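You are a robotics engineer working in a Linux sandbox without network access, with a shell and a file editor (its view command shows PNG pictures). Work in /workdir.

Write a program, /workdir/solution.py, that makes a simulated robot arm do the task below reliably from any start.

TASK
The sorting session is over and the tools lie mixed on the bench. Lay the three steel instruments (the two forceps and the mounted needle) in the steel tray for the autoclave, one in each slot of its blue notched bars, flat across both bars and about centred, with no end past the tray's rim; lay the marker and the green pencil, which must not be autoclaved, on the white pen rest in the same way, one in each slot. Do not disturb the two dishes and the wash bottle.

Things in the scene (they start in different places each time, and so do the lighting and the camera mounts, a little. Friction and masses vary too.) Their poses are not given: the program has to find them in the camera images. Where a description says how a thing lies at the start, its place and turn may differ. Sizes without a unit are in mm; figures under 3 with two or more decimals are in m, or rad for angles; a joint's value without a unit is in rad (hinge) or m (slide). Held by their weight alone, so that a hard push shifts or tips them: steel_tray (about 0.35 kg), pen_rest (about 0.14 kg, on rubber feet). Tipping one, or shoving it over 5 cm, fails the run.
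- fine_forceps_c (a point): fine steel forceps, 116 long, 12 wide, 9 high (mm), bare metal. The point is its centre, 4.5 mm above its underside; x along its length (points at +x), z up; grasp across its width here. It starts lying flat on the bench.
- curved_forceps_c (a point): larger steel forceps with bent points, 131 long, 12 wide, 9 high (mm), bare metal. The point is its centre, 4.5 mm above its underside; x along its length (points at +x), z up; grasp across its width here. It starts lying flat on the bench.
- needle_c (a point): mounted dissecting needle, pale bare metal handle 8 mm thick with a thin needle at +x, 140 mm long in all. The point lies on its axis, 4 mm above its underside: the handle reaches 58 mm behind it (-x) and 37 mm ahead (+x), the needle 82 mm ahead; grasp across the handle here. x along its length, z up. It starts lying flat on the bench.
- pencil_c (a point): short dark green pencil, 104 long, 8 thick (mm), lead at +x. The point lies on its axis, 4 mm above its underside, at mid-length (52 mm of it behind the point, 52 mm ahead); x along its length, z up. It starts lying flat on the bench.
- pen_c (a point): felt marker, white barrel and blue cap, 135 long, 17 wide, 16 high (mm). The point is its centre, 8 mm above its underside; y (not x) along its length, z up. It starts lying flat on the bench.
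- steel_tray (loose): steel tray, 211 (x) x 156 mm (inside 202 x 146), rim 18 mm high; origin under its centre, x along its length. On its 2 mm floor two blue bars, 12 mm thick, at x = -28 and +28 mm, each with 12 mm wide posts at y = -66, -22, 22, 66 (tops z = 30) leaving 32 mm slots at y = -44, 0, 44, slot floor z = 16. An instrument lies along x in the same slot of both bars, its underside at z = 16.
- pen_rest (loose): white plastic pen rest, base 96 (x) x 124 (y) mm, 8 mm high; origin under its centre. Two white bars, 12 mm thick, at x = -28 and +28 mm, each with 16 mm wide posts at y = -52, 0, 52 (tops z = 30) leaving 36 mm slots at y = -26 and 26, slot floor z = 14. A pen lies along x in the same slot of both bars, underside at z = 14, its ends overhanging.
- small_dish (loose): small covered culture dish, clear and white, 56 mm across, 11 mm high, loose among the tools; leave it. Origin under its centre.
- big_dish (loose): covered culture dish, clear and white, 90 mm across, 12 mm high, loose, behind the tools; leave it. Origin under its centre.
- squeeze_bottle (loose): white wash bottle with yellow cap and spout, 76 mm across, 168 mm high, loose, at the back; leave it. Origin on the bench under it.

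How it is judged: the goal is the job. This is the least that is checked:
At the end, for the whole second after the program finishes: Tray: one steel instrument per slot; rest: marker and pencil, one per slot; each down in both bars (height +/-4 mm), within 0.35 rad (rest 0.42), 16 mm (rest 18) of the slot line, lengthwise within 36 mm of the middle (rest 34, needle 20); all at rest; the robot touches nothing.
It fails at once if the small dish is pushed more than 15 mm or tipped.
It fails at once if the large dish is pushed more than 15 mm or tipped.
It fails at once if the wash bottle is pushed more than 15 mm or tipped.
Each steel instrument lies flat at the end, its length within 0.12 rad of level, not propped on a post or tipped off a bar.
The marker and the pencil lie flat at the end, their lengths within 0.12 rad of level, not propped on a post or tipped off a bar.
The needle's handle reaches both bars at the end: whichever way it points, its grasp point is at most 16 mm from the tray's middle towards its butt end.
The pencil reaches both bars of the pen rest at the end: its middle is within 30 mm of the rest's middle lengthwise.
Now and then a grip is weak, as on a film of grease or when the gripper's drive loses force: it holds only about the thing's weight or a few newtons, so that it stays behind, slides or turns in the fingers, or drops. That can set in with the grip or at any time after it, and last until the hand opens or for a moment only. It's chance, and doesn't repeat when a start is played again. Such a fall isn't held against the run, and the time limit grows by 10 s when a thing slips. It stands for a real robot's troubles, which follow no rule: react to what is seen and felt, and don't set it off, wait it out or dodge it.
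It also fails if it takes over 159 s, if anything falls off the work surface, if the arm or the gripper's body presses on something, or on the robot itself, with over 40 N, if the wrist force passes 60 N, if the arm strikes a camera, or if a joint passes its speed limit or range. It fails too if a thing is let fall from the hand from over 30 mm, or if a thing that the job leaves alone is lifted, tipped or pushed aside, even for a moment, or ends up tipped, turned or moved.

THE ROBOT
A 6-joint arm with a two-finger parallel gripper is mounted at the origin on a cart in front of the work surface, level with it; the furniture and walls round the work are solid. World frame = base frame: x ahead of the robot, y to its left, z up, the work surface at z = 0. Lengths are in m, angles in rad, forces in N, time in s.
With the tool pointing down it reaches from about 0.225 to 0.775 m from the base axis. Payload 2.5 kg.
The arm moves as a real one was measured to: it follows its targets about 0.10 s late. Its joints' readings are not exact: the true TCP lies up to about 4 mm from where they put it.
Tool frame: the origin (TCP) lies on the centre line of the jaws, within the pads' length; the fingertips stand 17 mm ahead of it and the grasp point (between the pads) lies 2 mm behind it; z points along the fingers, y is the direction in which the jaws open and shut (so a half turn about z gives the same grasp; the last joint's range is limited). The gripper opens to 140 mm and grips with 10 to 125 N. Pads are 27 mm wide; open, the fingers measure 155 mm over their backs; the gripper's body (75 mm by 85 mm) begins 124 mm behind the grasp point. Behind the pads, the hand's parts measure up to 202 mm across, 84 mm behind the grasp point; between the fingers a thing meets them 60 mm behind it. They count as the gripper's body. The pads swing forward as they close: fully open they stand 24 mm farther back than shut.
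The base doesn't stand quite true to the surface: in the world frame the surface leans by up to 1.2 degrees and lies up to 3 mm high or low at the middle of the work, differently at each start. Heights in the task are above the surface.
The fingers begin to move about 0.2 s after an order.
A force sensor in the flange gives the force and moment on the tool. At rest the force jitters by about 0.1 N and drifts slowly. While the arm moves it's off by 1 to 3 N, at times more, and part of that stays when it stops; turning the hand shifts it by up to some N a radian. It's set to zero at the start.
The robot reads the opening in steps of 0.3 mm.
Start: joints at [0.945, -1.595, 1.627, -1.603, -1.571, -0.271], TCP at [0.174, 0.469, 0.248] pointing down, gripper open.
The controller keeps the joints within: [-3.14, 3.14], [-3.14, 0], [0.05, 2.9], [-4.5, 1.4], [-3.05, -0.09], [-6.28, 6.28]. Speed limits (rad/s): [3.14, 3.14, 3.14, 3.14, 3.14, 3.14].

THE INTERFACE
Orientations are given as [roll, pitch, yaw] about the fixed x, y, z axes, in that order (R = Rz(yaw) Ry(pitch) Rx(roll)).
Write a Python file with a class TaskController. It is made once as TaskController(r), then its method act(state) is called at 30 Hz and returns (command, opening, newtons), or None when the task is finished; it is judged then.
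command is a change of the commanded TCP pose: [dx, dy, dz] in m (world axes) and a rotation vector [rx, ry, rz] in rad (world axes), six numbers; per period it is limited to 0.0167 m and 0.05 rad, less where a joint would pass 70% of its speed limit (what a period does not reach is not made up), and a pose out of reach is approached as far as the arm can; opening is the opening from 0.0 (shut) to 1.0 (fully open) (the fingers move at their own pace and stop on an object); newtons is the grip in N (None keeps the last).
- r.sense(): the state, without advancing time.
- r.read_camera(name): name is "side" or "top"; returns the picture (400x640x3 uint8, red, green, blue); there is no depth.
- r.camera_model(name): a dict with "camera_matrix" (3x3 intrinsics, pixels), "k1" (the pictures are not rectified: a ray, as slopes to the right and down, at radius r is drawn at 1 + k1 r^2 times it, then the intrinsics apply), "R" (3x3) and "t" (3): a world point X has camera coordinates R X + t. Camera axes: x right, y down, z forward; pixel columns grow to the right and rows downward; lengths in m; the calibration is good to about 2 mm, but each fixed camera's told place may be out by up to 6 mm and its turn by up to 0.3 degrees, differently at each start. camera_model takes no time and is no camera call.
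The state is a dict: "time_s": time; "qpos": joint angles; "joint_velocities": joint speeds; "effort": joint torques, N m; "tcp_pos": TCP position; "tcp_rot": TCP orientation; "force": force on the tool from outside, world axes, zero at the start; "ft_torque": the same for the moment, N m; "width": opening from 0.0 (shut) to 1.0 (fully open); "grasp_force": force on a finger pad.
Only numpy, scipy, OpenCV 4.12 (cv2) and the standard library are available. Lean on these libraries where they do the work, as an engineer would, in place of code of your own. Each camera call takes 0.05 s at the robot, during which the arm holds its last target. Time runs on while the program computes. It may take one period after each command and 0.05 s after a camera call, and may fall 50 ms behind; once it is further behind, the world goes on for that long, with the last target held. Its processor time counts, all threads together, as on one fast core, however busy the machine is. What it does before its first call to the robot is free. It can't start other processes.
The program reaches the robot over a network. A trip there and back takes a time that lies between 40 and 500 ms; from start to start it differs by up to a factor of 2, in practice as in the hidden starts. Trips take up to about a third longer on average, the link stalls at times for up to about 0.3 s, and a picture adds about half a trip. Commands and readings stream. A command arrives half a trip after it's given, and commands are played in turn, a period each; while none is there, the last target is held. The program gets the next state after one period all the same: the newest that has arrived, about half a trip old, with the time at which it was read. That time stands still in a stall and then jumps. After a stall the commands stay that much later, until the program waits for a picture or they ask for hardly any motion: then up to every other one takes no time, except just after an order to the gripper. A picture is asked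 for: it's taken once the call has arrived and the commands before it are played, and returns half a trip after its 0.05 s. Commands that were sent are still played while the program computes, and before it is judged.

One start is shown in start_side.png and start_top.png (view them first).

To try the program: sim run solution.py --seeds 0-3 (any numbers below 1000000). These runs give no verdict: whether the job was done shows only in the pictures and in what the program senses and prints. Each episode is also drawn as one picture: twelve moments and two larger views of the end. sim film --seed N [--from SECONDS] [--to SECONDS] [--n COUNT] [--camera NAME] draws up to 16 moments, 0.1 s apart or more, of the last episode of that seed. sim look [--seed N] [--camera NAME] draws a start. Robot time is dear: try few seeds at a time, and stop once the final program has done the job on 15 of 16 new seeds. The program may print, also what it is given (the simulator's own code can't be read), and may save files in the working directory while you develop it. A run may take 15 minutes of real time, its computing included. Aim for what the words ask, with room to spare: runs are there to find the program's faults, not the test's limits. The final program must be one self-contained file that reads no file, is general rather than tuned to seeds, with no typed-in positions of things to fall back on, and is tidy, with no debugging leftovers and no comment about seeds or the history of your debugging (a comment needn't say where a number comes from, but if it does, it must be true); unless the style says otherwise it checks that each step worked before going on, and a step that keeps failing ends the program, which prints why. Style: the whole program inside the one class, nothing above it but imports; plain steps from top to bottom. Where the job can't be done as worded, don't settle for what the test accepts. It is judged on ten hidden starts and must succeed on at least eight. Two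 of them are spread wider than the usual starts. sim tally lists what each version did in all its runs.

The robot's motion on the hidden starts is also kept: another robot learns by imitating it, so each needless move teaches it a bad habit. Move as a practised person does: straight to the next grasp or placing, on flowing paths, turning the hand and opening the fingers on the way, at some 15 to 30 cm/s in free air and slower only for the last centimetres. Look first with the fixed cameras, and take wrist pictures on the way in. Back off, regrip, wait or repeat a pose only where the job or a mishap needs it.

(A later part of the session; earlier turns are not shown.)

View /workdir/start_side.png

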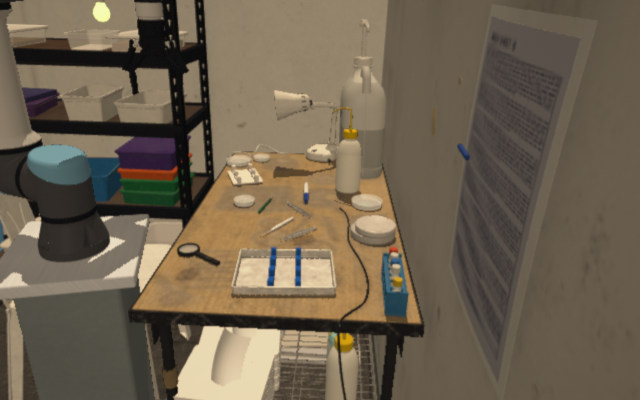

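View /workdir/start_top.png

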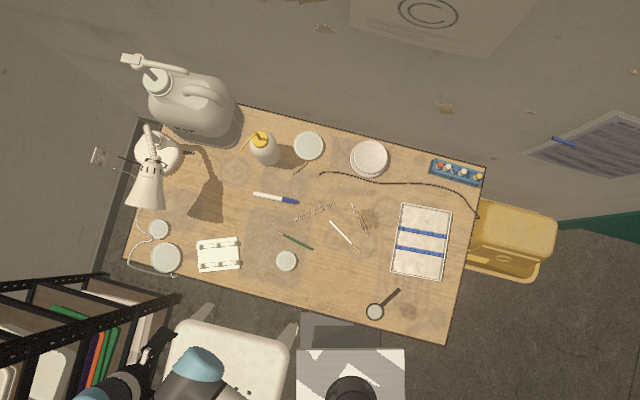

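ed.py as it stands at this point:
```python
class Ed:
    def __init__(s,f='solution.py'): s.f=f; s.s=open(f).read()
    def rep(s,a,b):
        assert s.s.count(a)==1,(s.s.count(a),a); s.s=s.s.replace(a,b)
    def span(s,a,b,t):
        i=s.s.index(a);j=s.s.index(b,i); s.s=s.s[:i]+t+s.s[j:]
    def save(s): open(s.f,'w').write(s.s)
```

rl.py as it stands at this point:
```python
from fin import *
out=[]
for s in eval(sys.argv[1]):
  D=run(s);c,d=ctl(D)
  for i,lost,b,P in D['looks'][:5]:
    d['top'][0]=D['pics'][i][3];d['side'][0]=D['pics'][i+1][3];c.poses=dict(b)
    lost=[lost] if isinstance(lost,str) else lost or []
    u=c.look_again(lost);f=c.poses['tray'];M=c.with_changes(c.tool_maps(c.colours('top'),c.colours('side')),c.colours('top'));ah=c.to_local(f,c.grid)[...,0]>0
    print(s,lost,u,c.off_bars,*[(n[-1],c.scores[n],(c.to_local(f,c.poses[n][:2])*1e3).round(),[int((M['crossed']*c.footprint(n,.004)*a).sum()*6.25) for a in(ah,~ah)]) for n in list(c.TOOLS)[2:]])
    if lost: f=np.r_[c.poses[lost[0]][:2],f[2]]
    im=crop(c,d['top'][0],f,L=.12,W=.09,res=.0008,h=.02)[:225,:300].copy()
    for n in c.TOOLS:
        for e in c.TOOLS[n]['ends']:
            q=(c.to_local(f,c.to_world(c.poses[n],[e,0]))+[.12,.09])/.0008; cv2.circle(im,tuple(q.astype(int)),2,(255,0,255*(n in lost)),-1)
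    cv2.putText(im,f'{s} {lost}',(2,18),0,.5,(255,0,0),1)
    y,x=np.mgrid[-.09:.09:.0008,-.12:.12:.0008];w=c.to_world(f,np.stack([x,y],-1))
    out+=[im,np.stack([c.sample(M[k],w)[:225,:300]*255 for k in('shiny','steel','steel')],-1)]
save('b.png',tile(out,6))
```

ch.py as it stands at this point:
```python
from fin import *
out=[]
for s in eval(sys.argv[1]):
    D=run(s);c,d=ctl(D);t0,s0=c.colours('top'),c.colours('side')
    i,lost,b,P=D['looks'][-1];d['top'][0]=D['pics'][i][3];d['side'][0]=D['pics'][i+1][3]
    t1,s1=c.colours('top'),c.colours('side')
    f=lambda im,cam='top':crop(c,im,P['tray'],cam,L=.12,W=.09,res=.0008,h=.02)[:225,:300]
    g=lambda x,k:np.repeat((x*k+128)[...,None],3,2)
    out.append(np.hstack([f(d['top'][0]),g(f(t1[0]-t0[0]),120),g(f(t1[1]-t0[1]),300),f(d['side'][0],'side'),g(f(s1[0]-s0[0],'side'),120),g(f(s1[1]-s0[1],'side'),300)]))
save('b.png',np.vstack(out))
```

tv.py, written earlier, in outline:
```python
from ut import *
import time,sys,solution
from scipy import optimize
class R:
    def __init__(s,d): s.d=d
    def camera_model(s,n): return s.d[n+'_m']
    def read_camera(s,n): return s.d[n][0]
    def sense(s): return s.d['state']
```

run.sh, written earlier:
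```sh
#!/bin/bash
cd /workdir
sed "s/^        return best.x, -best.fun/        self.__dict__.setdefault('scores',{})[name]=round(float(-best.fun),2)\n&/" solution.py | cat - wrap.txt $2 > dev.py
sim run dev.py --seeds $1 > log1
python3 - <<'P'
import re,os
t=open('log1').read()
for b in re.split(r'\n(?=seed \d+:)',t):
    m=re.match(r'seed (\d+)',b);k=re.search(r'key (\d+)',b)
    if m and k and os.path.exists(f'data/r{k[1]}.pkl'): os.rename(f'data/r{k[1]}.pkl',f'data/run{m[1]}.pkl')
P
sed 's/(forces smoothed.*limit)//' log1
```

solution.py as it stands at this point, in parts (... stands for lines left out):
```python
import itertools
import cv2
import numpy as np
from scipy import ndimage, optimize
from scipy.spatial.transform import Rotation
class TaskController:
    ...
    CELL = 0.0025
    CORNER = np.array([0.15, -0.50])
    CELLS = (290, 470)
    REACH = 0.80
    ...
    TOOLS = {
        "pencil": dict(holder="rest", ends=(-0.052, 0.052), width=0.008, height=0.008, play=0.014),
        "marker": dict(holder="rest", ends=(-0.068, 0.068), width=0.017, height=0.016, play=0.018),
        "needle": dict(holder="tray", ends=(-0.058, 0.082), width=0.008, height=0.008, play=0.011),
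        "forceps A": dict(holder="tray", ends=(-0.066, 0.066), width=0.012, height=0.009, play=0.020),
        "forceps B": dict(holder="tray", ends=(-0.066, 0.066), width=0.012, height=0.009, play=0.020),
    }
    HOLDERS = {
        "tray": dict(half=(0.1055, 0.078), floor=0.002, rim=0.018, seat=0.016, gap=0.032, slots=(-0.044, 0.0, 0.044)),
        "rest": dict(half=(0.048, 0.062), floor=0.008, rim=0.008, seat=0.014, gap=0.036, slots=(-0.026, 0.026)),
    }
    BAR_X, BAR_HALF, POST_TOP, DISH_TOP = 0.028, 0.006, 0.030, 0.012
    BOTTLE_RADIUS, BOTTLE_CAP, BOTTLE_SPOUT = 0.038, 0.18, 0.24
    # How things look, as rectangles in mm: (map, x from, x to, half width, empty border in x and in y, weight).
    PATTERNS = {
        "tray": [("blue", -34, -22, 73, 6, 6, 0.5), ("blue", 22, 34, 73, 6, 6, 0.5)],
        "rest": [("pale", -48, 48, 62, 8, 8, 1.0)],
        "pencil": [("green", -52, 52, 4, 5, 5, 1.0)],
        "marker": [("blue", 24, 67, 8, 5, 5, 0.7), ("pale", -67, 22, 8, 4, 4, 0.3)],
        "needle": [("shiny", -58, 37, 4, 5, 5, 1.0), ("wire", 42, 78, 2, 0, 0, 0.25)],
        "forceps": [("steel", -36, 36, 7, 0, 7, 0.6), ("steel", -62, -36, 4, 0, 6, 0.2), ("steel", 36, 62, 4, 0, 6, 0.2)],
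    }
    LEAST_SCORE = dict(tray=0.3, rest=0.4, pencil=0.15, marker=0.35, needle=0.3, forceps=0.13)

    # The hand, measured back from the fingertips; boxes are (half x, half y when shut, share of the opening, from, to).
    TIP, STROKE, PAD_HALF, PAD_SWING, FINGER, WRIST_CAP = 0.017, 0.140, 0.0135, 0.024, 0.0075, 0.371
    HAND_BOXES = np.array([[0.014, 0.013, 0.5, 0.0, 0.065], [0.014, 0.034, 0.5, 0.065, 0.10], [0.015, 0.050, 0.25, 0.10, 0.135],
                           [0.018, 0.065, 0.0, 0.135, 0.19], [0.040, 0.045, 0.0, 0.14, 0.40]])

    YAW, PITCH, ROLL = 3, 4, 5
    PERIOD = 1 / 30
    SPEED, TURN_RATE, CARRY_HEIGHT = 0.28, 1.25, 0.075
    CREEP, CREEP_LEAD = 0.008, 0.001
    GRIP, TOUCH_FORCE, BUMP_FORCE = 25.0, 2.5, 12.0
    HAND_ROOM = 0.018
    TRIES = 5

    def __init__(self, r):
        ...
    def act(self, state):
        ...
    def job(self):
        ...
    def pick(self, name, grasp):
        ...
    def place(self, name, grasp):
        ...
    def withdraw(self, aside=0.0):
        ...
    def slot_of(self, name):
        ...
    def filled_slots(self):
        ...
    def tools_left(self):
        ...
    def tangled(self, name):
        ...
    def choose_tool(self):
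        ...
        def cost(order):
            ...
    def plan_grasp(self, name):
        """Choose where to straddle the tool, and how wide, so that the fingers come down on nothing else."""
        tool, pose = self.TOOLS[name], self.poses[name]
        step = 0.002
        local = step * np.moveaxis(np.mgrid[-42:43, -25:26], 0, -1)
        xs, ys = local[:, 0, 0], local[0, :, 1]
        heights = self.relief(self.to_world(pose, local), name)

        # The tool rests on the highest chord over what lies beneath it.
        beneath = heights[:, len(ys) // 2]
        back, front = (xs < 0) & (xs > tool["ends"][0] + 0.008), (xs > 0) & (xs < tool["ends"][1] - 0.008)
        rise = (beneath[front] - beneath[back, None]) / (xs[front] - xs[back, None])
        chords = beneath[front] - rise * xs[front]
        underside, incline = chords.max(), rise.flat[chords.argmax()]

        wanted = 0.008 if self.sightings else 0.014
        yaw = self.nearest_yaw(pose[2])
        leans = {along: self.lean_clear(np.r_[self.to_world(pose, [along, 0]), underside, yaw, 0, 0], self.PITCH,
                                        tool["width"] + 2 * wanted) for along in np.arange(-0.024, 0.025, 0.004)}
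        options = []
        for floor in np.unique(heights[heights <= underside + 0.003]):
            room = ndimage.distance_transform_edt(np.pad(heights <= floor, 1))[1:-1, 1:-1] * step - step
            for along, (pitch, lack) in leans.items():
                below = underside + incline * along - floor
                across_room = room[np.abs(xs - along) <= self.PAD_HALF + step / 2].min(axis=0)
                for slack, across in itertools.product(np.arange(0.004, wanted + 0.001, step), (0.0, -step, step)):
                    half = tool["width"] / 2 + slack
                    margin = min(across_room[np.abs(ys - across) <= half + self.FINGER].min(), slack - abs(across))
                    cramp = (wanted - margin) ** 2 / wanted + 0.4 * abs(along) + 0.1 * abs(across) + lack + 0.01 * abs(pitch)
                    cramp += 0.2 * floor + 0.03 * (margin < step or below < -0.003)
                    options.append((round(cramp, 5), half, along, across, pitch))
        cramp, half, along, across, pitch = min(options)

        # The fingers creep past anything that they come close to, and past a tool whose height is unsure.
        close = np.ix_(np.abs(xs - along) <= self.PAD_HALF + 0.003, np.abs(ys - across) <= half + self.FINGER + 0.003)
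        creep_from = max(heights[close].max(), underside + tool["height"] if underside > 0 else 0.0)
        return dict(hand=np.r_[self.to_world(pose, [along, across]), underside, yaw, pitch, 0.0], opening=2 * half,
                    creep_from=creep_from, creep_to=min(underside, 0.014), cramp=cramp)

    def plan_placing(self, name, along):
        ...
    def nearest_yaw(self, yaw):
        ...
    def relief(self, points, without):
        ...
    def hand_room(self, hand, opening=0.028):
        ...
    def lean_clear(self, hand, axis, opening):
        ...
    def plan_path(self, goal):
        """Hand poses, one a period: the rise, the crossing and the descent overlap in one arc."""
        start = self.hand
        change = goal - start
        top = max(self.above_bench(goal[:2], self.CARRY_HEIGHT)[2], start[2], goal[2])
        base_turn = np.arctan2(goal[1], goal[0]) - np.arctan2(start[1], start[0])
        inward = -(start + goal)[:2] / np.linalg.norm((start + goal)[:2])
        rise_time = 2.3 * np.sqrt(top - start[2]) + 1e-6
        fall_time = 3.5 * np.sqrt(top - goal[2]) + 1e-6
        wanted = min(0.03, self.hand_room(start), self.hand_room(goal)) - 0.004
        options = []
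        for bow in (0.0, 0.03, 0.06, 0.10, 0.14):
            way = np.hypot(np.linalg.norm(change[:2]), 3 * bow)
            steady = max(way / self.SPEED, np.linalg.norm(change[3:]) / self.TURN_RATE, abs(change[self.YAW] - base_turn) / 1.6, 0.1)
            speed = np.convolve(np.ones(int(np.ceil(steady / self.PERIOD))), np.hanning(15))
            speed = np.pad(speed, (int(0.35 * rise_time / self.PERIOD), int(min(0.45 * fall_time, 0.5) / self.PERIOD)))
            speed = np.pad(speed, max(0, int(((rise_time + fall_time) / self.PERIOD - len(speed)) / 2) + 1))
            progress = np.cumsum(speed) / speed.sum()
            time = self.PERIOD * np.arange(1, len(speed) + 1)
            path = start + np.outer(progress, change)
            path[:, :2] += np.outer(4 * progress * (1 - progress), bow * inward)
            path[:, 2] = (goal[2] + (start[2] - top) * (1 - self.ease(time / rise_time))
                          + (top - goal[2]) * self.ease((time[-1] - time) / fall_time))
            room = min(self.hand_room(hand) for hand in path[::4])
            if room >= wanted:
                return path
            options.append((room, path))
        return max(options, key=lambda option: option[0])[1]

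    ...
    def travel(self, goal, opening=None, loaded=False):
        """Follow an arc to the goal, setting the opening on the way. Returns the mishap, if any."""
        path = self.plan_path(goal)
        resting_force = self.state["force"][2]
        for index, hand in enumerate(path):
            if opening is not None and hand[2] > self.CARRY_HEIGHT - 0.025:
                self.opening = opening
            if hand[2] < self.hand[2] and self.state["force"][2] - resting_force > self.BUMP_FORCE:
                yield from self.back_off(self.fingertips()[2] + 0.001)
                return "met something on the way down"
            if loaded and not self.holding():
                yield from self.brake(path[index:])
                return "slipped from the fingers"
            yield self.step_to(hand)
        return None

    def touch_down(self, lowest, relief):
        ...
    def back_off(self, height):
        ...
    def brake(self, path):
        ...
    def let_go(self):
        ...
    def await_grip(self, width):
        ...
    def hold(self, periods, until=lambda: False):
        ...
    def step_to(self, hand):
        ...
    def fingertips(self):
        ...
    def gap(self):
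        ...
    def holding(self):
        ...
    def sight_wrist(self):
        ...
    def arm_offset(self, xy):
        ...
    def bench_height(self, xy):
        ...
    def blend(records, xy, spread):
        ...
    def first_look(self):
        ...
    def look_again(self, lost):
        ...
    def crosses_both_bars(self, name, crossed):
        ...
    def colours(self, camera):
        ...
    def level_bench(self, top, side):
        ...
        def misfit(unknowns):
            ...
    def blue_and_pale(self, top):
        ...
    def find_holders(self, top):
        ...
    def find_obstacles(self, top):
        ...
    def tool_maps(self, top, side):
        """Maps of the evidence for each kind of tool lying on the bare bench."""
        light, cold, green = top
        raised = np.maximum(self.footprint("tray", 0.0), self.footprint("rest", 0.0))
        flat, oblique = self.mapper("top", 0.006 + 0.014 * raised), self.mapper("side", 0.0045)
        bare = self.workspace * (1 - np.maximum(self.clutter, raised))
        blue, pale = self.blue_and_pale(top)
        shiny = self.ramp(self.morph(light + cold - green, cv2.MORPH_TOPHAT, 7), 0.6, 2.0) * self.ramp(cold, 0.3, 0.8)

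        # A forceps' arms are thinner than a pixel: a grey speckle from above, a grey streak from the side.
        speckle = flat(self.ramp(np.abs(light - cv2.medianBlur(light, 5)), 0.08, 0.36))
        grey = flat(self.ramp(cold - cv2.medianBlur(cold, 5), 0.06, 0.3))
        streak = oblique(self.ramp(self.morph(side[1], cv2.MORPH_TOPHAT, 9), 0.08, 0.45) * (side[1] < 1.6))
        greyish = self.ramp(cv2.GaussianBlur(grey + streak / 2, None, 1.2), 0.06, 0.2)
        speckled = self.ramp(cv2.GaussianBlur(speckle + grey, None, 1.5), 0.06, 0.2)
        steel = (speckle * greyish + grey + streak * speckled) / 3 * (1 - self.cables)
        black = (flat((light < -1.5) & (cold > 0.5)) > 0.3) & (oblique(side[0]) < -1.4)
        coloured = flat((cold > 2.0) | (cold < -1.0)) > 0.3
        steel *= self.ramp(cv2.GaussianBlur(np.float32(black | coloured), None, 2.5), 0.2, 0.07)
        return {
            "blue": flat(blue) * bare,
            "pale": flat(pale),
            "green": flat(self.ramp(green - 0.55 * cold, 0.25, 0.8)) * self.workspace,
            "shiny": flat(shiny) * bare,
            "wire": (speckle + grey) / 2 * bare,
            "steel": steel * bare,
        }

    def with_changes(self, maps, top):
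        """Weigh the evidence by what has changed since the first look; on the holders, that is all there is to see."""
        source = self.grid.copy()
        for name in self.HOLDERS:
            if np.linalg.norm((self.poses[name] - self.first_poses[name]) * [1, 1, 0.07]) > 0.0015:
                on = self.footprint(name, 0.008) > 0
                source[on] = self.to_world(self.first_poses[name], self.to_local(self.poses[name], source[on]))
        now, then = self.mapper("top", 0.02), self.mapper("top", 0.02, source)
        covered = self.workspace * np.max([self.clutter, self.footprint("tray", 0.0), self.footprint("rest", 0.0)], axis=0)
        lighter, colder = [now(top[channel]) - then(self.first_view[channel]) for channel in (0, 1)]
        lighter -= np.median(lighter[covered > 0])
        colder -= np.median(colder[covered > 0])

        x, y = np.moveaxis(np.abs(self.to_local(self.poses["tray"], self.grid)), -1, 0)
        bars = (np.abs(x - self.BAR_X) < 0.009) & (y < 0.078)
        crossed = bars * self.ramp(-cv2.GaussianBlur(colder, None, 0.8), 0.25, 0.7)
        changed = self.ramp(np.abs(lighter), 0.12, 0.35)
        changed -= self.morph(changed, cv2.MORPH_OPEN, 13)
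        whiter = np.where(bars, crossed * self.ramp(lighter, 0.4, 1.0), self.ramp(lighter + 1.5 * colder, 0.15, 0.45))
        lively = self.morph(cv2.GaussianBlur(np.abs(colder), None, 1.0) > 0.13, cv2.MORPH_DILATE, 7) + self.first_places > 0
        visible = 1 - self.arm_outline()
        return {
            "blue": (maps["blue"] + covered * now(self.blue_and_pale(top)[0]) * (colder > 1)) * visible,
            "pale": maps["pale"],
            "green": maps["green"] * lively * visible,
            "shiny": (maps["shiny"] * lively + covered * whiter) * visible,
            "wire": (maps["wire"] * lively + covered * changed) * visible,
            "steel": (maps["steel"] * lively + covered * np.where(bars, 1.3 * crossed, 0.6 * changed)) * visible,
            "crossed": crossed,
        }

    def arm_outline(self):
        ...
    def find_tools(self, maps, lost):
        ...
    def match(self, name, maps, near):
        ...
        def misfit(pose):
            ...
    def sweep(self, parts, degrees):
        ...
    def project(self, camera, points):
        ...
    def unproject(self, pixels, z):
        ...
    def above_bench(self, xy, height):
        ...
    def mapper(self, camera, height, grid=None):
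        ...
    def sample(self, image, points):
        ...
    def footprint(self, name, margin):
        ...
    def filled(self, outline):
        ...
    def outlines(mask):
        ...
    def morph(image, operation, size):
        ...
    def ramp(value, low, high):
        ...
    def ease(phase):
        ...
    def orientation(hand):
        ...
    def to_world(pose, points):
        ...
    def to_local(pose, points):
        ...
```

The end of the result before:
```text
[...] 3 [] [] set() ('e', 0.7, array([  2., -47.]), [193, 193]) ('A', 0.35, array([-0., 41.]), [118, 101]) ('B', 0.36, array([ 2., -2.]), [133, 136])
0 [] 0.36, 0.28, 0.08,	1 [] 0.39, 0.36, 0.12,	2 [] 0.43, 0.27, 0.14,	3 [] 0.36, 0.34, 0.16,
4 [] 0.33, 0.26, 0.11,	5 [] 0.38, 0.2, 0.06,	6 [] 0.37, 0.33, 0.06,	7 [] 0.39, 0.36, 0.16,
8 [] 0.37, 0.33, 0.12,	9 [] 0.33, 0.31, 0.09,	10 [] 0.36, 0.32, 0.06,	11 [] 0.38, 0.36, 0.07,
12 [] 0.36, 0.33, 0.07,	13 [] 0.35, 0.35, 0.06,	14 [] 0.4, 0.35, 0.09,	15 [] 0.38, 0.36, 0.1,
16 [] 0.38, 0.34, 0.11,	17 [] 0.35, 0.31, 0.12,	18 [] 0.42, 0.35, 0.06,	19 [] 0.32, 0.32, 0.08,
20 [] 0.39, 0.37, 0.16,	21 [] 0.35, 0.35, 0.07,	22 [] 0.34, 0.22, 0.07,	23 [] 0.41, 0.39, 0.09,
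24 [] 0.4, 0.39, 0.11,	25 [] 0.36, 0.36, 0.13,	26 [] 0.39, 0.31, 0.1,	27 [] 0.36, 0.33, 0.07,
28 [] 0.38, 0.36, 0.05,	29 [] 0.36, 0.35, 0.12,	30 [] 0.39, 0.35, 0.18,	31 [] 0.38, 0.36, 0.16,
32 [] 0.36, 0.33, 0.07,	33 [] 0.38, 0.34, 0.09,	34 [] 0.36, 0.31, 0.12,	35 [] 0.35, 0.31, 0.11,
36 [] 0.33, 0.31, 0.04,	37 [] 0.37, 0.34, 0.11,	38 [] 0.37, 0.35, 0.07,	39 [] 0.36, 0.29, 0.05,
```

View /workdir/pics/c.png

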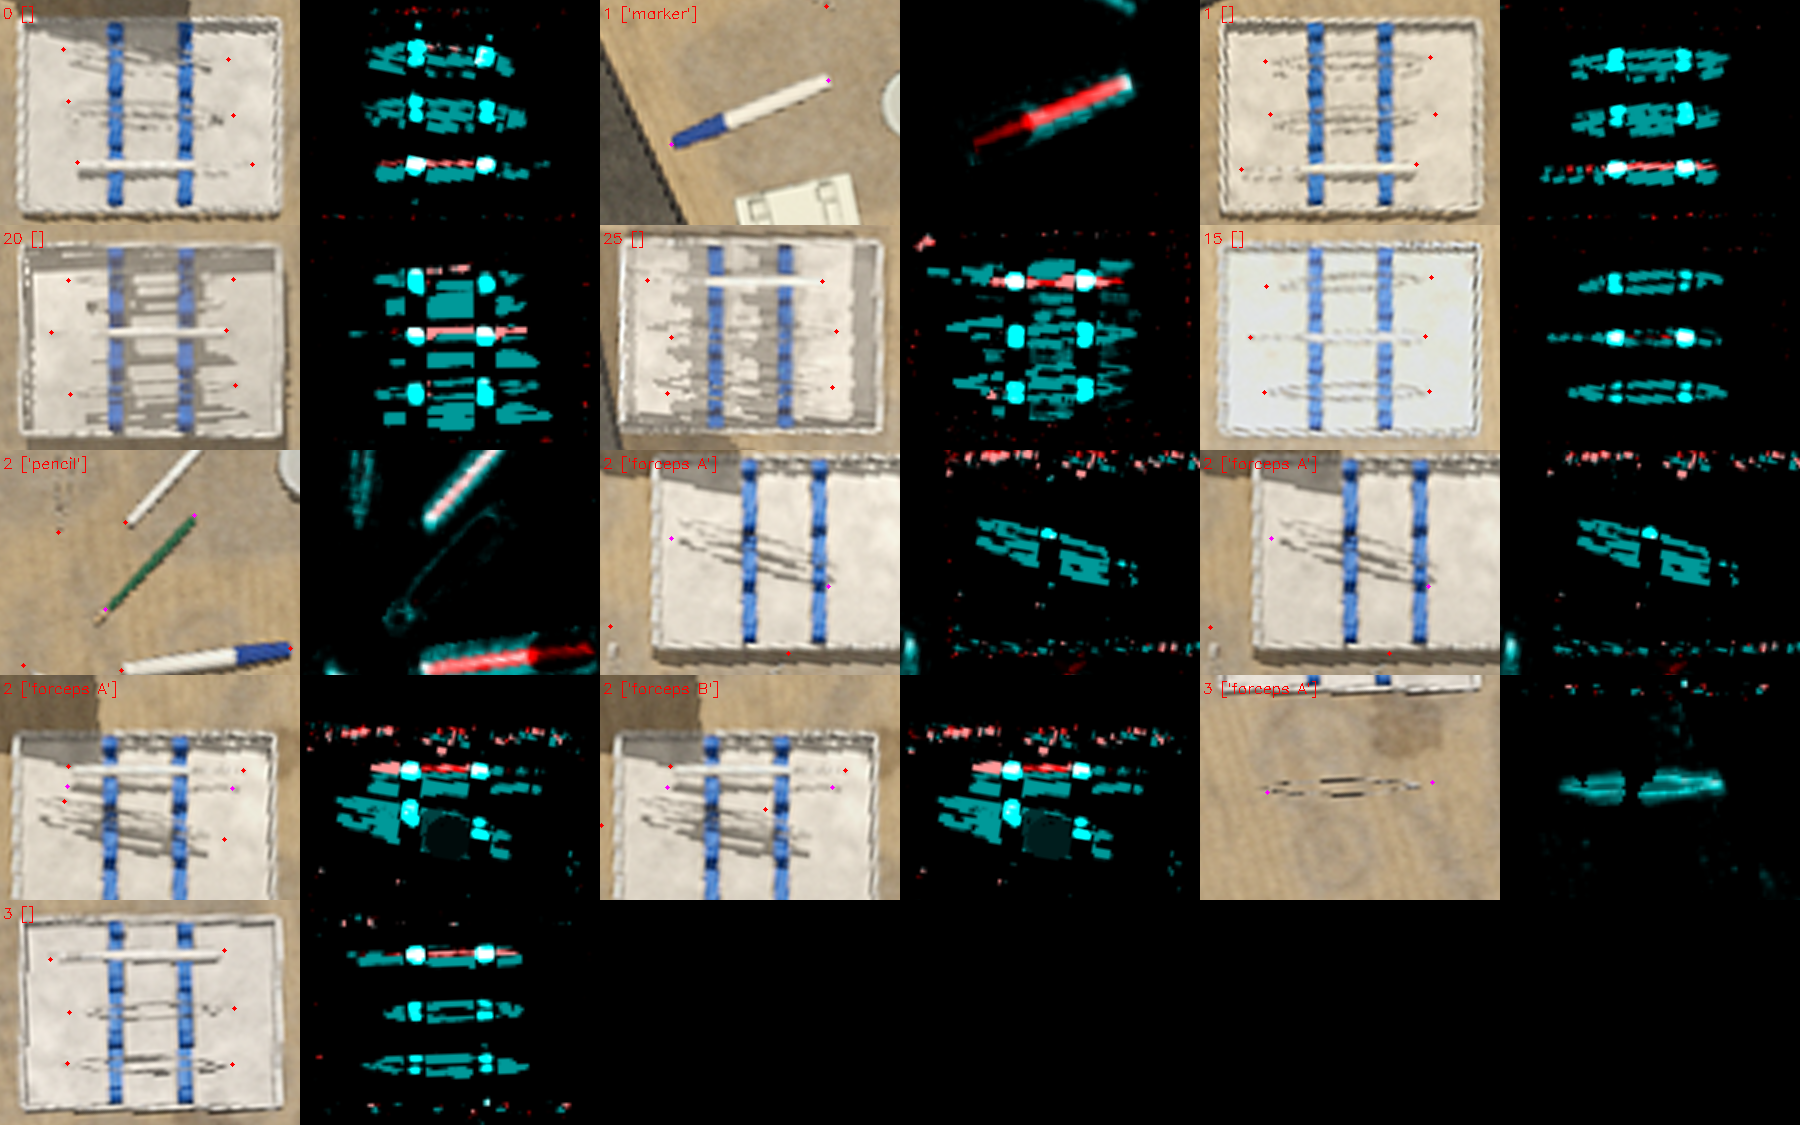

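```bash
cd /workdir; python3 - <<'E'
from ed import *
e=Ed()
e.rep('("steel", 36, 62, 4, 0, 6, 0.2)],','("steel", 36, 62, 4, 0, 6, 0.2),\n                    ("open bar", -44, 44, 3, 0, 0, -1.2)],')
e.rep('''            "steel": steel * bare,
''','''            "steel": steel * bare,
            "open bar": np.zeros(self.CELLS),
''')
e.rep('''            "crossed": crossed,
''','''            "crossed": crossed,
            "open bar": bars * (now(top[1]) > 2.5) * (1 - self.morph(crossed, cv2.MORPH_DILATE, 3)),
''')
e.rep('''        lively = self.morph(cv2.GaussianBlur(np.abs(colder), None, 1.0) > 0.13, cv2.MORPH_DILATE, 7) + self.first_places > 0
''','''        fresh = cv2.GaussianBlur(np.abs(colder) + 0.3 * changed, None, 1.0) > 0.14
        lively = (self.morph(fresh, cv2.MORPH_DILATE, 7) > 0) | self.first_places
''')
e.rep('0.28, 1.25, 0.075','0.28, 1.25, 0.064')
e.rep('hand[2] > self.CARRY_HEIGHT - 0.025','hand[2] > path[:, 2].max() - 0.012')
e.rep('top = max(self.above_bench(goal[:2], self.CARRY_HEIGHT)[2], start[2], goal[2])','top = max(start[2], goal[2], *(self.bench_height(end[:2])[0] + self.CARRY_HEIGHT for end in (start, goal)))')
e.rep('0.28, 1.25, 0.064','0.28, 1.25, 0.06')
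e.rep('wanted = 0.008 if self.sightings else 0.014','wanted = 0.008 if self.sightings and underside == 0 else 0.014')
e.rep('needle=0.3,','needle=0.25,')
e.save()
e=Ed('inj.txt');e.rep('s.hand[2]>.05','s.hand[2]>.045');e.rep('uniform(.03,.13)','uniform(.05,.15)');e.save()
E
OMP_NUM_THREADS=1 python3 rl.py '[0,15,20,2]'; ./run.sh 4-6 inj.txt | grep -v 'None$'; OMP_NUM_THREADS=1 python3 rl.py '[4,5,6]' >/dev/null
```

View /workdir/pics/b.png

```text
0 [] [] set() ('e', 0.54, array([ 0., 41.]), [172, 196]) ('A', 0.36, array([ 1., -3.]), [195, 186]) ('B', 0.37, array([ -3., -46.]), [213, 250])
15 [] [] set() ('e', 0.39, array([ 3., -1.]), [190, 165]) ('A', 0.26, array([-2., 44.]), [121, 82]) ('B', 0.35, array([ -1., -45.]), [96, 150])
20 [] [] set() ('e', 0.66, array([ 3., -5.]), [181, 162]) ('A', 0.34, array([ 2., 42.]), [215, 200]) ('B', 0.32, array([  1., -46.]), [164, 227])
2 ['pencil'] [] {'forceps A', 'forceps B', 'needle'} ('e', 0.87, array([-52., 143.]), [0, 0]) ('A', 0.44, array([-124.,  344.]), [0, 0]) ('B', 0.28, array([-142.,  127.]), [0, 0])
2 ['forceps A'] [] {'forceps A', 'forceps B', 'needle'} ('e', 0.88, array([-52., 143.]), [0, 0]) ('A', 0.2, array([-54., -16.]), [0, 77]) ('B', 0.27, array([-142.,  127.]), [0, 0])
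2 ['forceps A'] [] {'forceps A', 'forceps B', 'needle'} ('e', 0.88, array([-52., 143.]), [0, 0]) ('A', 0.2, array([-60., -19.]), [0, 88]) ('B', 0.27, array([-142.,  128.]), [0, 0])
2 ['forceps A'] [] {'forceps A'} ('e', 0.73, array([ -3., -47.]), [165, 204]) ('A', 0.15, array([-74.,  -9.]), [0, 0]) ('B', 0.34, array([-1., -5.]), [167, 256])
2 ['forceps B'] [] {'forceps A'} ('e', 0.73, array([ -3., -47.]), [165, 204]) ('A', 0.24, array([-50.,  -8.]), [0, 244]) ('B', 0.18, array([16., -9.]), [164, 207])
seed 4: ran (41.02 s, 1.82 s of it while the program computed)
  peaks : {'wrist_N': 30.9, 'joint_speed': 0.5}
  printed:
    key 451658
    6.1 pick marker [514.8 219.4] p0 op45 fl0 creep 3.9/21.0 1.6s gap 13.6 F26 al-1 sight [array([3.9, 0.3])]
    9.2   place creep 1.9/7.5 0.8s roll-6 err [-0.  0. -0.]
    13.1 pick needle [407.9  95.9] p0 op24 fl0 creep 3.1/8.6 1.2s gap 6.0 F26 al-0 sight [array([ 4.4, -1.6])]
    16.9   place creep 3.4/9.8 1.3s roll0 err [ 0. -0.  0.]
    20.0 pick forceps A [529.7   2.1] p0 op28 fl0 creep 2.3/8.5 0.9s gap 10.1 F27 al1 sight [array([ 5.6, -1.5])]
    21.7   place  roll0 err [-0.2  0.1  4.8]
    The forceps A slipped from the fingers; looking again.
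         marker 0.66 at [ 4.1 26.1] meant [ 0.2 26. ] -2.5 0.026
         needle 0.47 at [  0.9 -44.4] meant [ -0.5 -41. ] -2.6 -0.044
         forceps A 0.45 at [ 2.4 -5.9] meant [-0.6  3. ] 2.6 0.0
         {'forceps B'} holders moved [array([ 1. , -2.8, -0.2]), array([-0.1,  0. ,  0.1])]
    27.5 pick pencil [517.2  72.3] p0 op24 fl0 creep 1.9/6.8 0.8s gap 6.0 F26 al-0 sight [array([ 5.3, -1.2])]
    30.9   place creep 2.5/6.4 1.0s roll0 err [-0.  0. -0.]
    34.7 pick forceps B [653.5 261.7] p-30 op28 fl0 creep 2.8/8.4 1.2s gap 9.8 F26 al0 sight []
    37.2   place  roll0 err [-0.   0.   6.5]
    The forceps B slipped from the fingers; looking again.
         pencil 0.54 at [  1.2 -27. ] meant [ -0. -26.] -0.5 -0.026
         marker 0.66 at [ 4.1 26.1] meant [ 4.1 26.1] -2.5 0.026
         needle 0.47 at [  0.9 -44.3] meant [  0.9 -44.3] -2.6 -0.044
         forceps A 0.45 at [ 2.4 -5.8] meant [ 2.4 -5.8] 2.6 0.0
         forceps B 0.44 at [ 9.7 53.5] meant [-0. 44.] -2.0 0.044
         set() holders moved [array([ 1. , -2.9, -0.2]), array([-0.1,  0. ,  0.1])]
    All five tools are seen in their slots.
seed 5: stopped at 113.24 s: the force at the wrist passed 60 N (113.24 s, 2.55 s of it while the program computed)
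  peaks : {'wrist_N': 60.79, 'joint_speed': 0.49}
  printed:
    key 815128
    7.0 pick needle [421.9  66.1] p0 op36 fl0 creep 8.5/21.0 2.1s gap 5.7 F26 al0 sight []
    8.6   place  roll0 err [-5.6 32.9  1.2]
    The needle slipped from the fingers; looking again.
         {'forceps A', 'forceps B'} holders moved [array([ 0. ,  0.1, -0.1]), array([0., 0., 0.])]
    18.7 pick needle [467.6 -87.8] p0 op16 fl30 creep none/24.6 5.6s gap 6.0 F25 al-24 sight []
    23.5   place creep 13.1/20.4 3.2s roll0 err [ 0. -0.  0.]
    29.5 pick needle [469.8 -76.3] p0 op20 fl24 creep none/18.4 4.4s gap 6.3 F26 al-20 sight []
    34.5   place creep 12.8/20.4 3.3s roll0 err [ 0.  -0.   0.1]
    40.7 pick needle [469.8 -76.3] p0 op20 fl24 creep none/18.4 4.6s gap 6.3 F26 al-16 sight []
    45.0   place creep 11.3/20.4 2.7s roll0 err [-0.  0.  0.]
    50.9 pick needle [469.8 -76.3] p0 op20 fl24 creep none/18.4 4.3s gap 6.7 F27 al-12 sight []
    55.7   place creep 11.2/20.4 3.2s roll0 err [-0.  0.  0.]
    59.0 pick pencil [470.8  45.6] p0 op36 fl0 creep 1.8/6.5 0.7s gap 6.0 F27 al0 sight []
    60.8   place  roll0 err [-0.  -0.2 13.1]
    The pencil slipped from the fingers; looking again.
         needle 0.33 at [  4.5 -42. ] meant [  7.9 -44.1] -5.9 -0.044
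         {'forceps A', 'forceps B'} holders moved [array([-0. , -0.1, -0. ]), array([-0., -0., -0.])]
    68.7 pick pencil [458.  241.4] p0 op20 fl22 creep 15.3/17.0 3.7s gap 6.3 F27 al12 sight []
    72.4   place creep 7.7/20.9 2.1s roll0 err [-0.  0.  0.]
    75.8 pick marker [604.4 175.6] p0 op45 fl0 creep 3.3/9.1 1.2s gap 13.9 F25 al0 sight []
    77.1   place  roll0 err [ 3.5 -2.6  9.4]
    The marker slipped from the fingers; looking again.
         pencil 0.52 at [-8.8 27.6] meant [-7.8 26.1] -0.6 0.026
         needle 0.34 at [  4.5 -42.1] meant [  4.5 -42. ] -5.9 -0.044
         {'forceps A', 'forceps B'} holders moved [array([-0. , -0.1, -0. ]), array([ 0.2, -0. ,  0. ])]
    87.2 pick marker [547.4 227.1] p0 op33 fl20 creep 22.1/22.9 5.4s gap 13.9 F27 al4 sight []
    90.7   place creep 6.1/11.2 1.8s roll0 err [-0.  0.  0.]
    94.3 pick forceps B [532.9 107.8] p0 op40 fl0 creep 2.1/7.2 0.9s gap 10.1 F27 al0 sight []
    96.1   place  roll0 err [ 3.  10.8  7.4]
    The forceps B slipped from the fingers; looking again.
         pencil 0.52 at [-8.9 27.6] meant [-8.8 27.6] -0.6 0.026
         marker 0.64 at [  0.2 -24.6] meant [ -0. -26.] 2.4 -0.026
         needle 0.34 at [ 10.9 -40.4] meant [  4.6 -41.9] -9.0 -0.044
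         {'forceps A'} holders moved [array([ 0.1,  0.1, -0.1]), array([ 0.2, -0. ,  0.1])]
    102.3 pick forceps B [486.2 -88. ] p0 op20 fl33 creep 5.7/27.1 1.7s gap 0.0 F0 al0 sight []
    The forceps B was not gripped; looking again.
         pencil 0.52 at [-8.8 27.6] meant [-8.9 27.6] -0.7 0.026
         marker 0.64 at [  0.1 -24.6] meant [  0.2 -24.6] 2.4 -0.026
         {'forceps A', 'forceps B'} holders moved [array([ 0.1, -0.1, -0.1]), array([ 0.2, -0. ,  0.1])]
    111.8 pick forceps B [541.7 -59.6] p0 op40 fl27 creep none/20.5 5.0s gap 9.8 F23 al0 sight []
seed 6: ran (106.07 s, 2.27 s of it while the program computed)
  peaks : {'wrist_N': 24.03, 'joint_speed': 0.46}
  printed:
    key 567023
    5.3 pick forceps A [441.3 191. ] p0 op40 fl0 creep 3.4/21.0 1.0s gap 10.1 F27 al-2 sight [array([0.5, 2.5])]
    7.0   place  roll18 err [-0.5 -0.8  7.7]
    The forceps A slipped from the fingers; looking again.
         {'forceps B', 'forceps A', 'needle'} holders moved [array([ 0. , -0.1,  0. ]), array([-0.,  0.,  0.])]
    17.4 pick forceps A [487.3 413.9] p0 op32 fl23 creep none/19.3 4.8s gap 10.1 F27 al20 sight [array([-0.4, -0.3])]
    19.8   place creep 2.7/22.2 0.9s roll0 err [0. 0. 0.]
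    22.6 pick marker [414.7 305.1] p0 op33 fl0 creep 1.7/7.8 0.8s gap 13.6 F26 al-0 sight [array([0.3, 1.9])]
    28.2   place creep 8.1/12.9 2.2s roll0 err [-0. -0.  0.]
    32.0 pick needle [491.4  26.4] p0 op24 fl0 creep 4.1/8.8 1.2s gap 5.7 F26 al0 sight [array([0.8, 2.2])]
    34.2   place  roll18 err [-0.3 -1.3  6.3]
    The needle slipped from the fingers; looking again.
         marker 0.62 at [ -0.2 -33.3] meant [ -0.4 -26.1] -0.4 -0.026
         forceps A 0.39 at [-19.1   3.9] meant [-16.  -0.] -9.2 0.0
         {'forceps B'} holders moved [array([-0.3, -0. ,  0. ]), array([0.3, 0.1, 0.2])]
    44.0 pick needle [484.7 367.1] p0 op24 fl25 creep none/18.1 4.1s gap 6.0 F26 al-4 sight [array([-0.3,  0.5])]
    48.2   place creep 11.3/20.2 2.7s roll0 err [-0. -0. -0.]
    51.3 pick forceps B [530.1 180.5] p0 op28 fl0 creep 2.2/7.2 1.0s gap 10.1 F27 al0 sight [array([0. , 2.1])]
    54.6   place creep 3.1/7.3 1.1s roll18 err [0. 0. 0.]
    58.0 pick pencil [613.8 205.9] p0 op24 fl0 creep 2.1/7.1 0.7s gap 6.0 F26 al0 sight [array([-1. ,  1.6])]
    60.7   place  roll0 err [-0.2  0.1  3.4]
    The pencil slipped from the fingers; looking again.
         pencil 0.44 at [-0.1 22.1] meant [-0. 26.] -6.0 0.026
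         marker 0.62 at [ -0.2 -33.3] meant [ -0.2 -33.3] -0.4 -0.026
         needle 0.32 at [-1.5 47.3] meant [ 0.  43.8] 7.0 0.044
         forceps A 0.39 at [-19.1   3.8] meant [-19.1   3.7] -9.2 0.0
         forceps B 0.37 at [ -1.7 -42.4] meant [  0.  -44.2] -1.0 -0.044
         {'needle'} holders moved [array([-0.3, -0.2,  0. ]), array([0.3, 0.1, 0.3])]
    70.8 pick needle [546.1 357.8] p0 op16 fl24 creep none/18.2 4.4s gap 6.3 F26 al0 sight [array([-0.6,  0.2])]
    75.2   place creep 11.7/20.2 2.8s roll0 err [-0. -0.  0.]
         pencil 0.44 at [ 0.1 22. ] meant [-0.1 22.1] -6.0 0.026
         marker 0.62 at [ -0.1 -33.3] meant [ -0.2 -33.3] -0.3 -0.026
         needle 0.32 at [ 0.1 43.9] meant [ 0.3 44.2] -0.2 0.044
         forceps A 0.4 at [-19.9   3.9] meant [-18.9   4. ] -9.1 0.0
         forceps B 0.36 at [  0.5 -41.9] meant [ -1.6 -42.2] -1.6 -0.044
         {'needle'} holders moved [array([-0.1, -0.1,  0.1]), array([0.3, 0.1, 0.3])]
    83.9 pick needle [545.  361.3] p0 op20 fl24 creep none/18.2 4.1s gap 6.3 F25 al0 sight [array([-0.5,  0.2])]
    88.2   place creep 11.7/20.2 2.7s roll0 err [-0. -0.  0.]
         pencil 0.44 at [ 0.  22.1] meant [ 0.1 22.1] -6.0 0.026
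         marker 0.62 at [ -0.2 -33.3] meant [ -0.1 -33.2] -0.3 -0.026
         needle 0.35 at [-1.3 43.6] meant [ 0.6 44. ] 0.8 0.044
         forceps A 0.38 at [-16.6   3.4] meant [-19.4   4. ] -7.9 0.0
         forceps B 0.38 at [ -2.3 -41.9] meant [  0.8 -41.9] -1.5 -0.044
         {'needle'} holders moved [array([ 0.4, -0.1,  0.3]), array([0.3, 0. , 0.2])]
    97.3 pick needle [547.  361.5] p0 op20 fl24 creep none/18.3 4.4s gap 6.3 F25 al0 sight [array([-0.6,  0.2])]
    102.3   place creep 12.5/20.2 3.5s roll0 err [0.1 0.  0.1]
         pencil 0.43 at [ 0.1 22.1] meant [ 0.  22.1] -5.9 0.026
         marker 0.62 at [ -0.2 -33.3] meant [ -0.2 -33.3] -0.4 -0.026
         forceps A 0.39 at [-18.3   3.7] meant [-16.4   3.3] -8.2 0.0
         forceps B 0.39 at [  0.2 -41.9] meant [ -2.2 -42. ] -1.5 -0.044
         {'needle'} holders moved [array([ 0.7, -0.3,  0.5]), array([0.3, 0.1, 0.2])]
    Stopping: the needle is not in its slot after 5 tries.
seed 4 drawn, picture: /workdir/pics/film_51_4.png
seed 5 drawn, picture: /workdir/pics/film_51_5.png
seed 6 drawn, picture: /workdir/pics/film_51_6.png
3 run
Traceback (most recent call last):
  File "/workdir/rl.py", line 4, in <module>
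    D=run(s);c,d=ctl(D)
  File "/workdir/fin.py", line 2, in run
    def run(s): return pickle.load(open(f'data/run{s}.pkl','rb'))
                                   ~~~~^^^^^^^^^^^^^^^^^^^^^^^^^
FileNotFoundError: [Errno 2] No such file or directory: 'data/run5.pkl'
```

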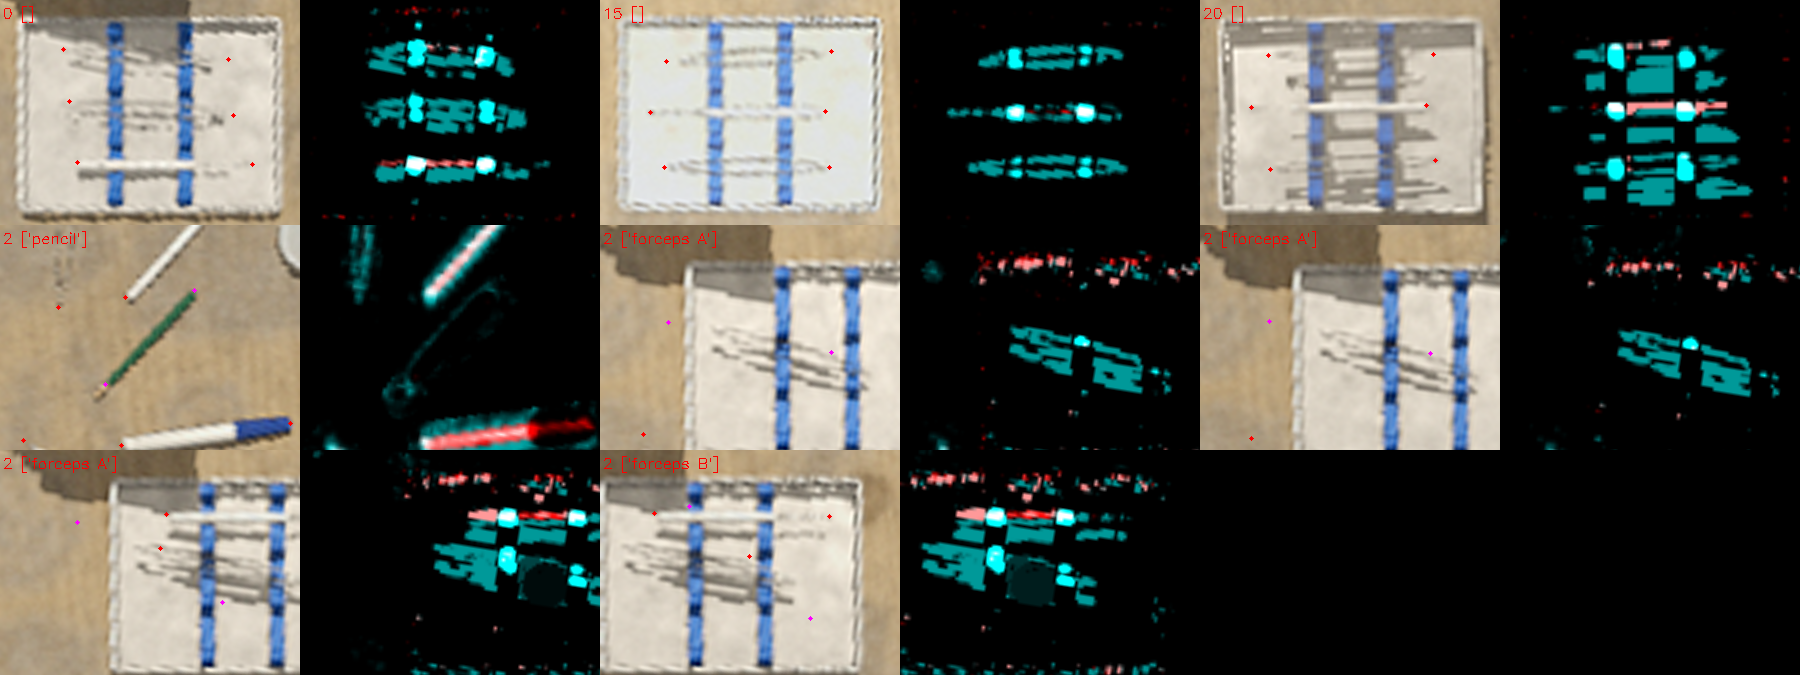

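```bash
cd /workdir; export OMP_NUM_THREADS=1; python3 rl.py '[4,6]'; cp pics/b.png pics/c.png; python3 ch.py '[4,6,3]'; python3 -c "
from tv import *
for s in range(40):
  d=load(s);c=TC(R(d));l,co,g=c.colours('top');m=(co>1.5)&(l>-.3);m[:335]=0;m[:,230:]=0;m[:,160:195]&=True;m[:,:160]=0
  print(s,round(c.contrast['top'],2),m.sum(),np.percentile(co[m],[5,50,95]).round(1) if m.any() else '',end=' | ')
"; sim film --seed 5 --from 108 --to 113.2 --n 6 --camera side
```

View /workdir/pics/c.png

View /workdir/pics/b.png

```text
4 ['forceps A'] [] {'forceps B'} ('e', 0.47, array([  1., -44.]), [179, 176]) ('A', 0.45, array([ 2., -6.]), [186, 206]) ('B', 0.26, array([256., 402.]), [0, 0])
4 ['forceps B'] [] set() ('e', 0.47, array([  1., -44.]), [180, 178]) ('A', 0.45, array([ 2., -6.]), [189, 200]) ('B', 0.44, array([10., 54.]), [206, 167])
6 ['forceps A'] [] {'needle', 'forceps A', 'forceps B'} ('e', 0.81, array([ 38., 381.]), [0, 0]) ('A', 0.36, array([40., -5.]), [182, 24]) ('B', 0.33, array([  6., 225.]), [0, 0])
6 ['needle'] [] {'forceps B'} ('e', 0.38, array([56., 42.]), [203, 66]) ('A', 0.39, array([-19.,   4.]), [159, 174]) ('B', 0.33, array([  6., 225.]), [0, 0])
6 ['pencil'] [] {'needle'} ('e', 0.32, array([-1., 47.]), [0, 194]) ('A', 0.39, array([-19.,   4.]), [161, 167]) ('B', 0.37, array([ -2., -42.]), [142, 173])
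6 [] [] {'needle'} ('e', 0.32, array([ 0., 44.]), [0, 210]) ('A', 0.4, array([-20.,   4.]), [156, 187]) ('B', 0.36, array([  0., -42.]), [139, 170])
6 [] [] {'needle'} ('e', 0.35, array([-1., 44.]), [1, 221]) ('A', 0.38, array([-17.,   3.]), [165, 211]) ('B', 0.38, array([ -2., -42.]), [125, 178])
0 0.23 731 [2.4 2.6 2.7] | 1 0.23 741 [2.6 2.7 2.8] | 2 0.23 603 [2.4 2.6 2.8] | 3 0.23 643 [2.3 2.6 2.7] | 4 0.28 681 [2.  2.1 2.2] | 5 0.3 599 [1.8 2.  2.1] | 6 0.22 634 [2.4 2.6 2.8] | 7 0.25 671 [2.2 2.4 2.5] | 8 0.29 1566 [1.5 1.6 2.1] | 9 0.27 670 [2.1 2.3 2.4] | 10 0.22 635 [2.5 2.6 2.7] | 11 0.23 773 [2.5 2.6 2.7] | 12 0.25 651 [2.2 2.5 2.6] | 13 0.22 693 [2.5 2.7 2.8] | 14 0.23 647 [2.4 2.7 2.8] | 15 0.23 907 [1.5 2.4 2.6] | 16 0.27 652 [2.1 2.2 2.3] | 17 0.22 1368 [1.5 2.5 2.7] | 18 0.23 626 [2.4 2.6 2.7] | 19 0.23 578 [2.3 2.5 2.6] | 20 0.22 609 [2.5 2.6 2.8] | 21 0.23 647 [2.5 2.6 2.7] | 22 0.29 623 [1.9 2.  2.1] | 23 0.22 627 [2.6 2.7 2.8] | 24 0.24 651 [2.1 2.5 2.6] | 25 0.21 874 [2.6 2.7 2.8] | 26 0.23 603 [2.4 2.6 2.7] | 27 0.25 635 [2.3 2.5 2.6] | 28 0.24 724 [2.3 2.6 2.7] | 29 0.23 675 [2.5 2.6 2.7] | 30 0.22 654 [2.5 2.6 2.7] | 31 0.27 690 [2.1 2.3 2.4] | 32 0.24 610 [2.1 2.4 2.5] | 33 0.24 624 [2.3 2.5 2.6] | 34 0.22 1697 [1.5 1.6 2.6] | 35 0.22 1903 [1.5 1.7 2.7] | 36 0.25 1564 [1.5 1.6 2.4] | 37 0.26 660 [2.1 2.3 2.4] | 38 0.23 653 [2.3 2.5 2.6] | 39 0.28 613 [2.  2.2 2.3] | picture: /workdir/pics/part_0_5.png
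```

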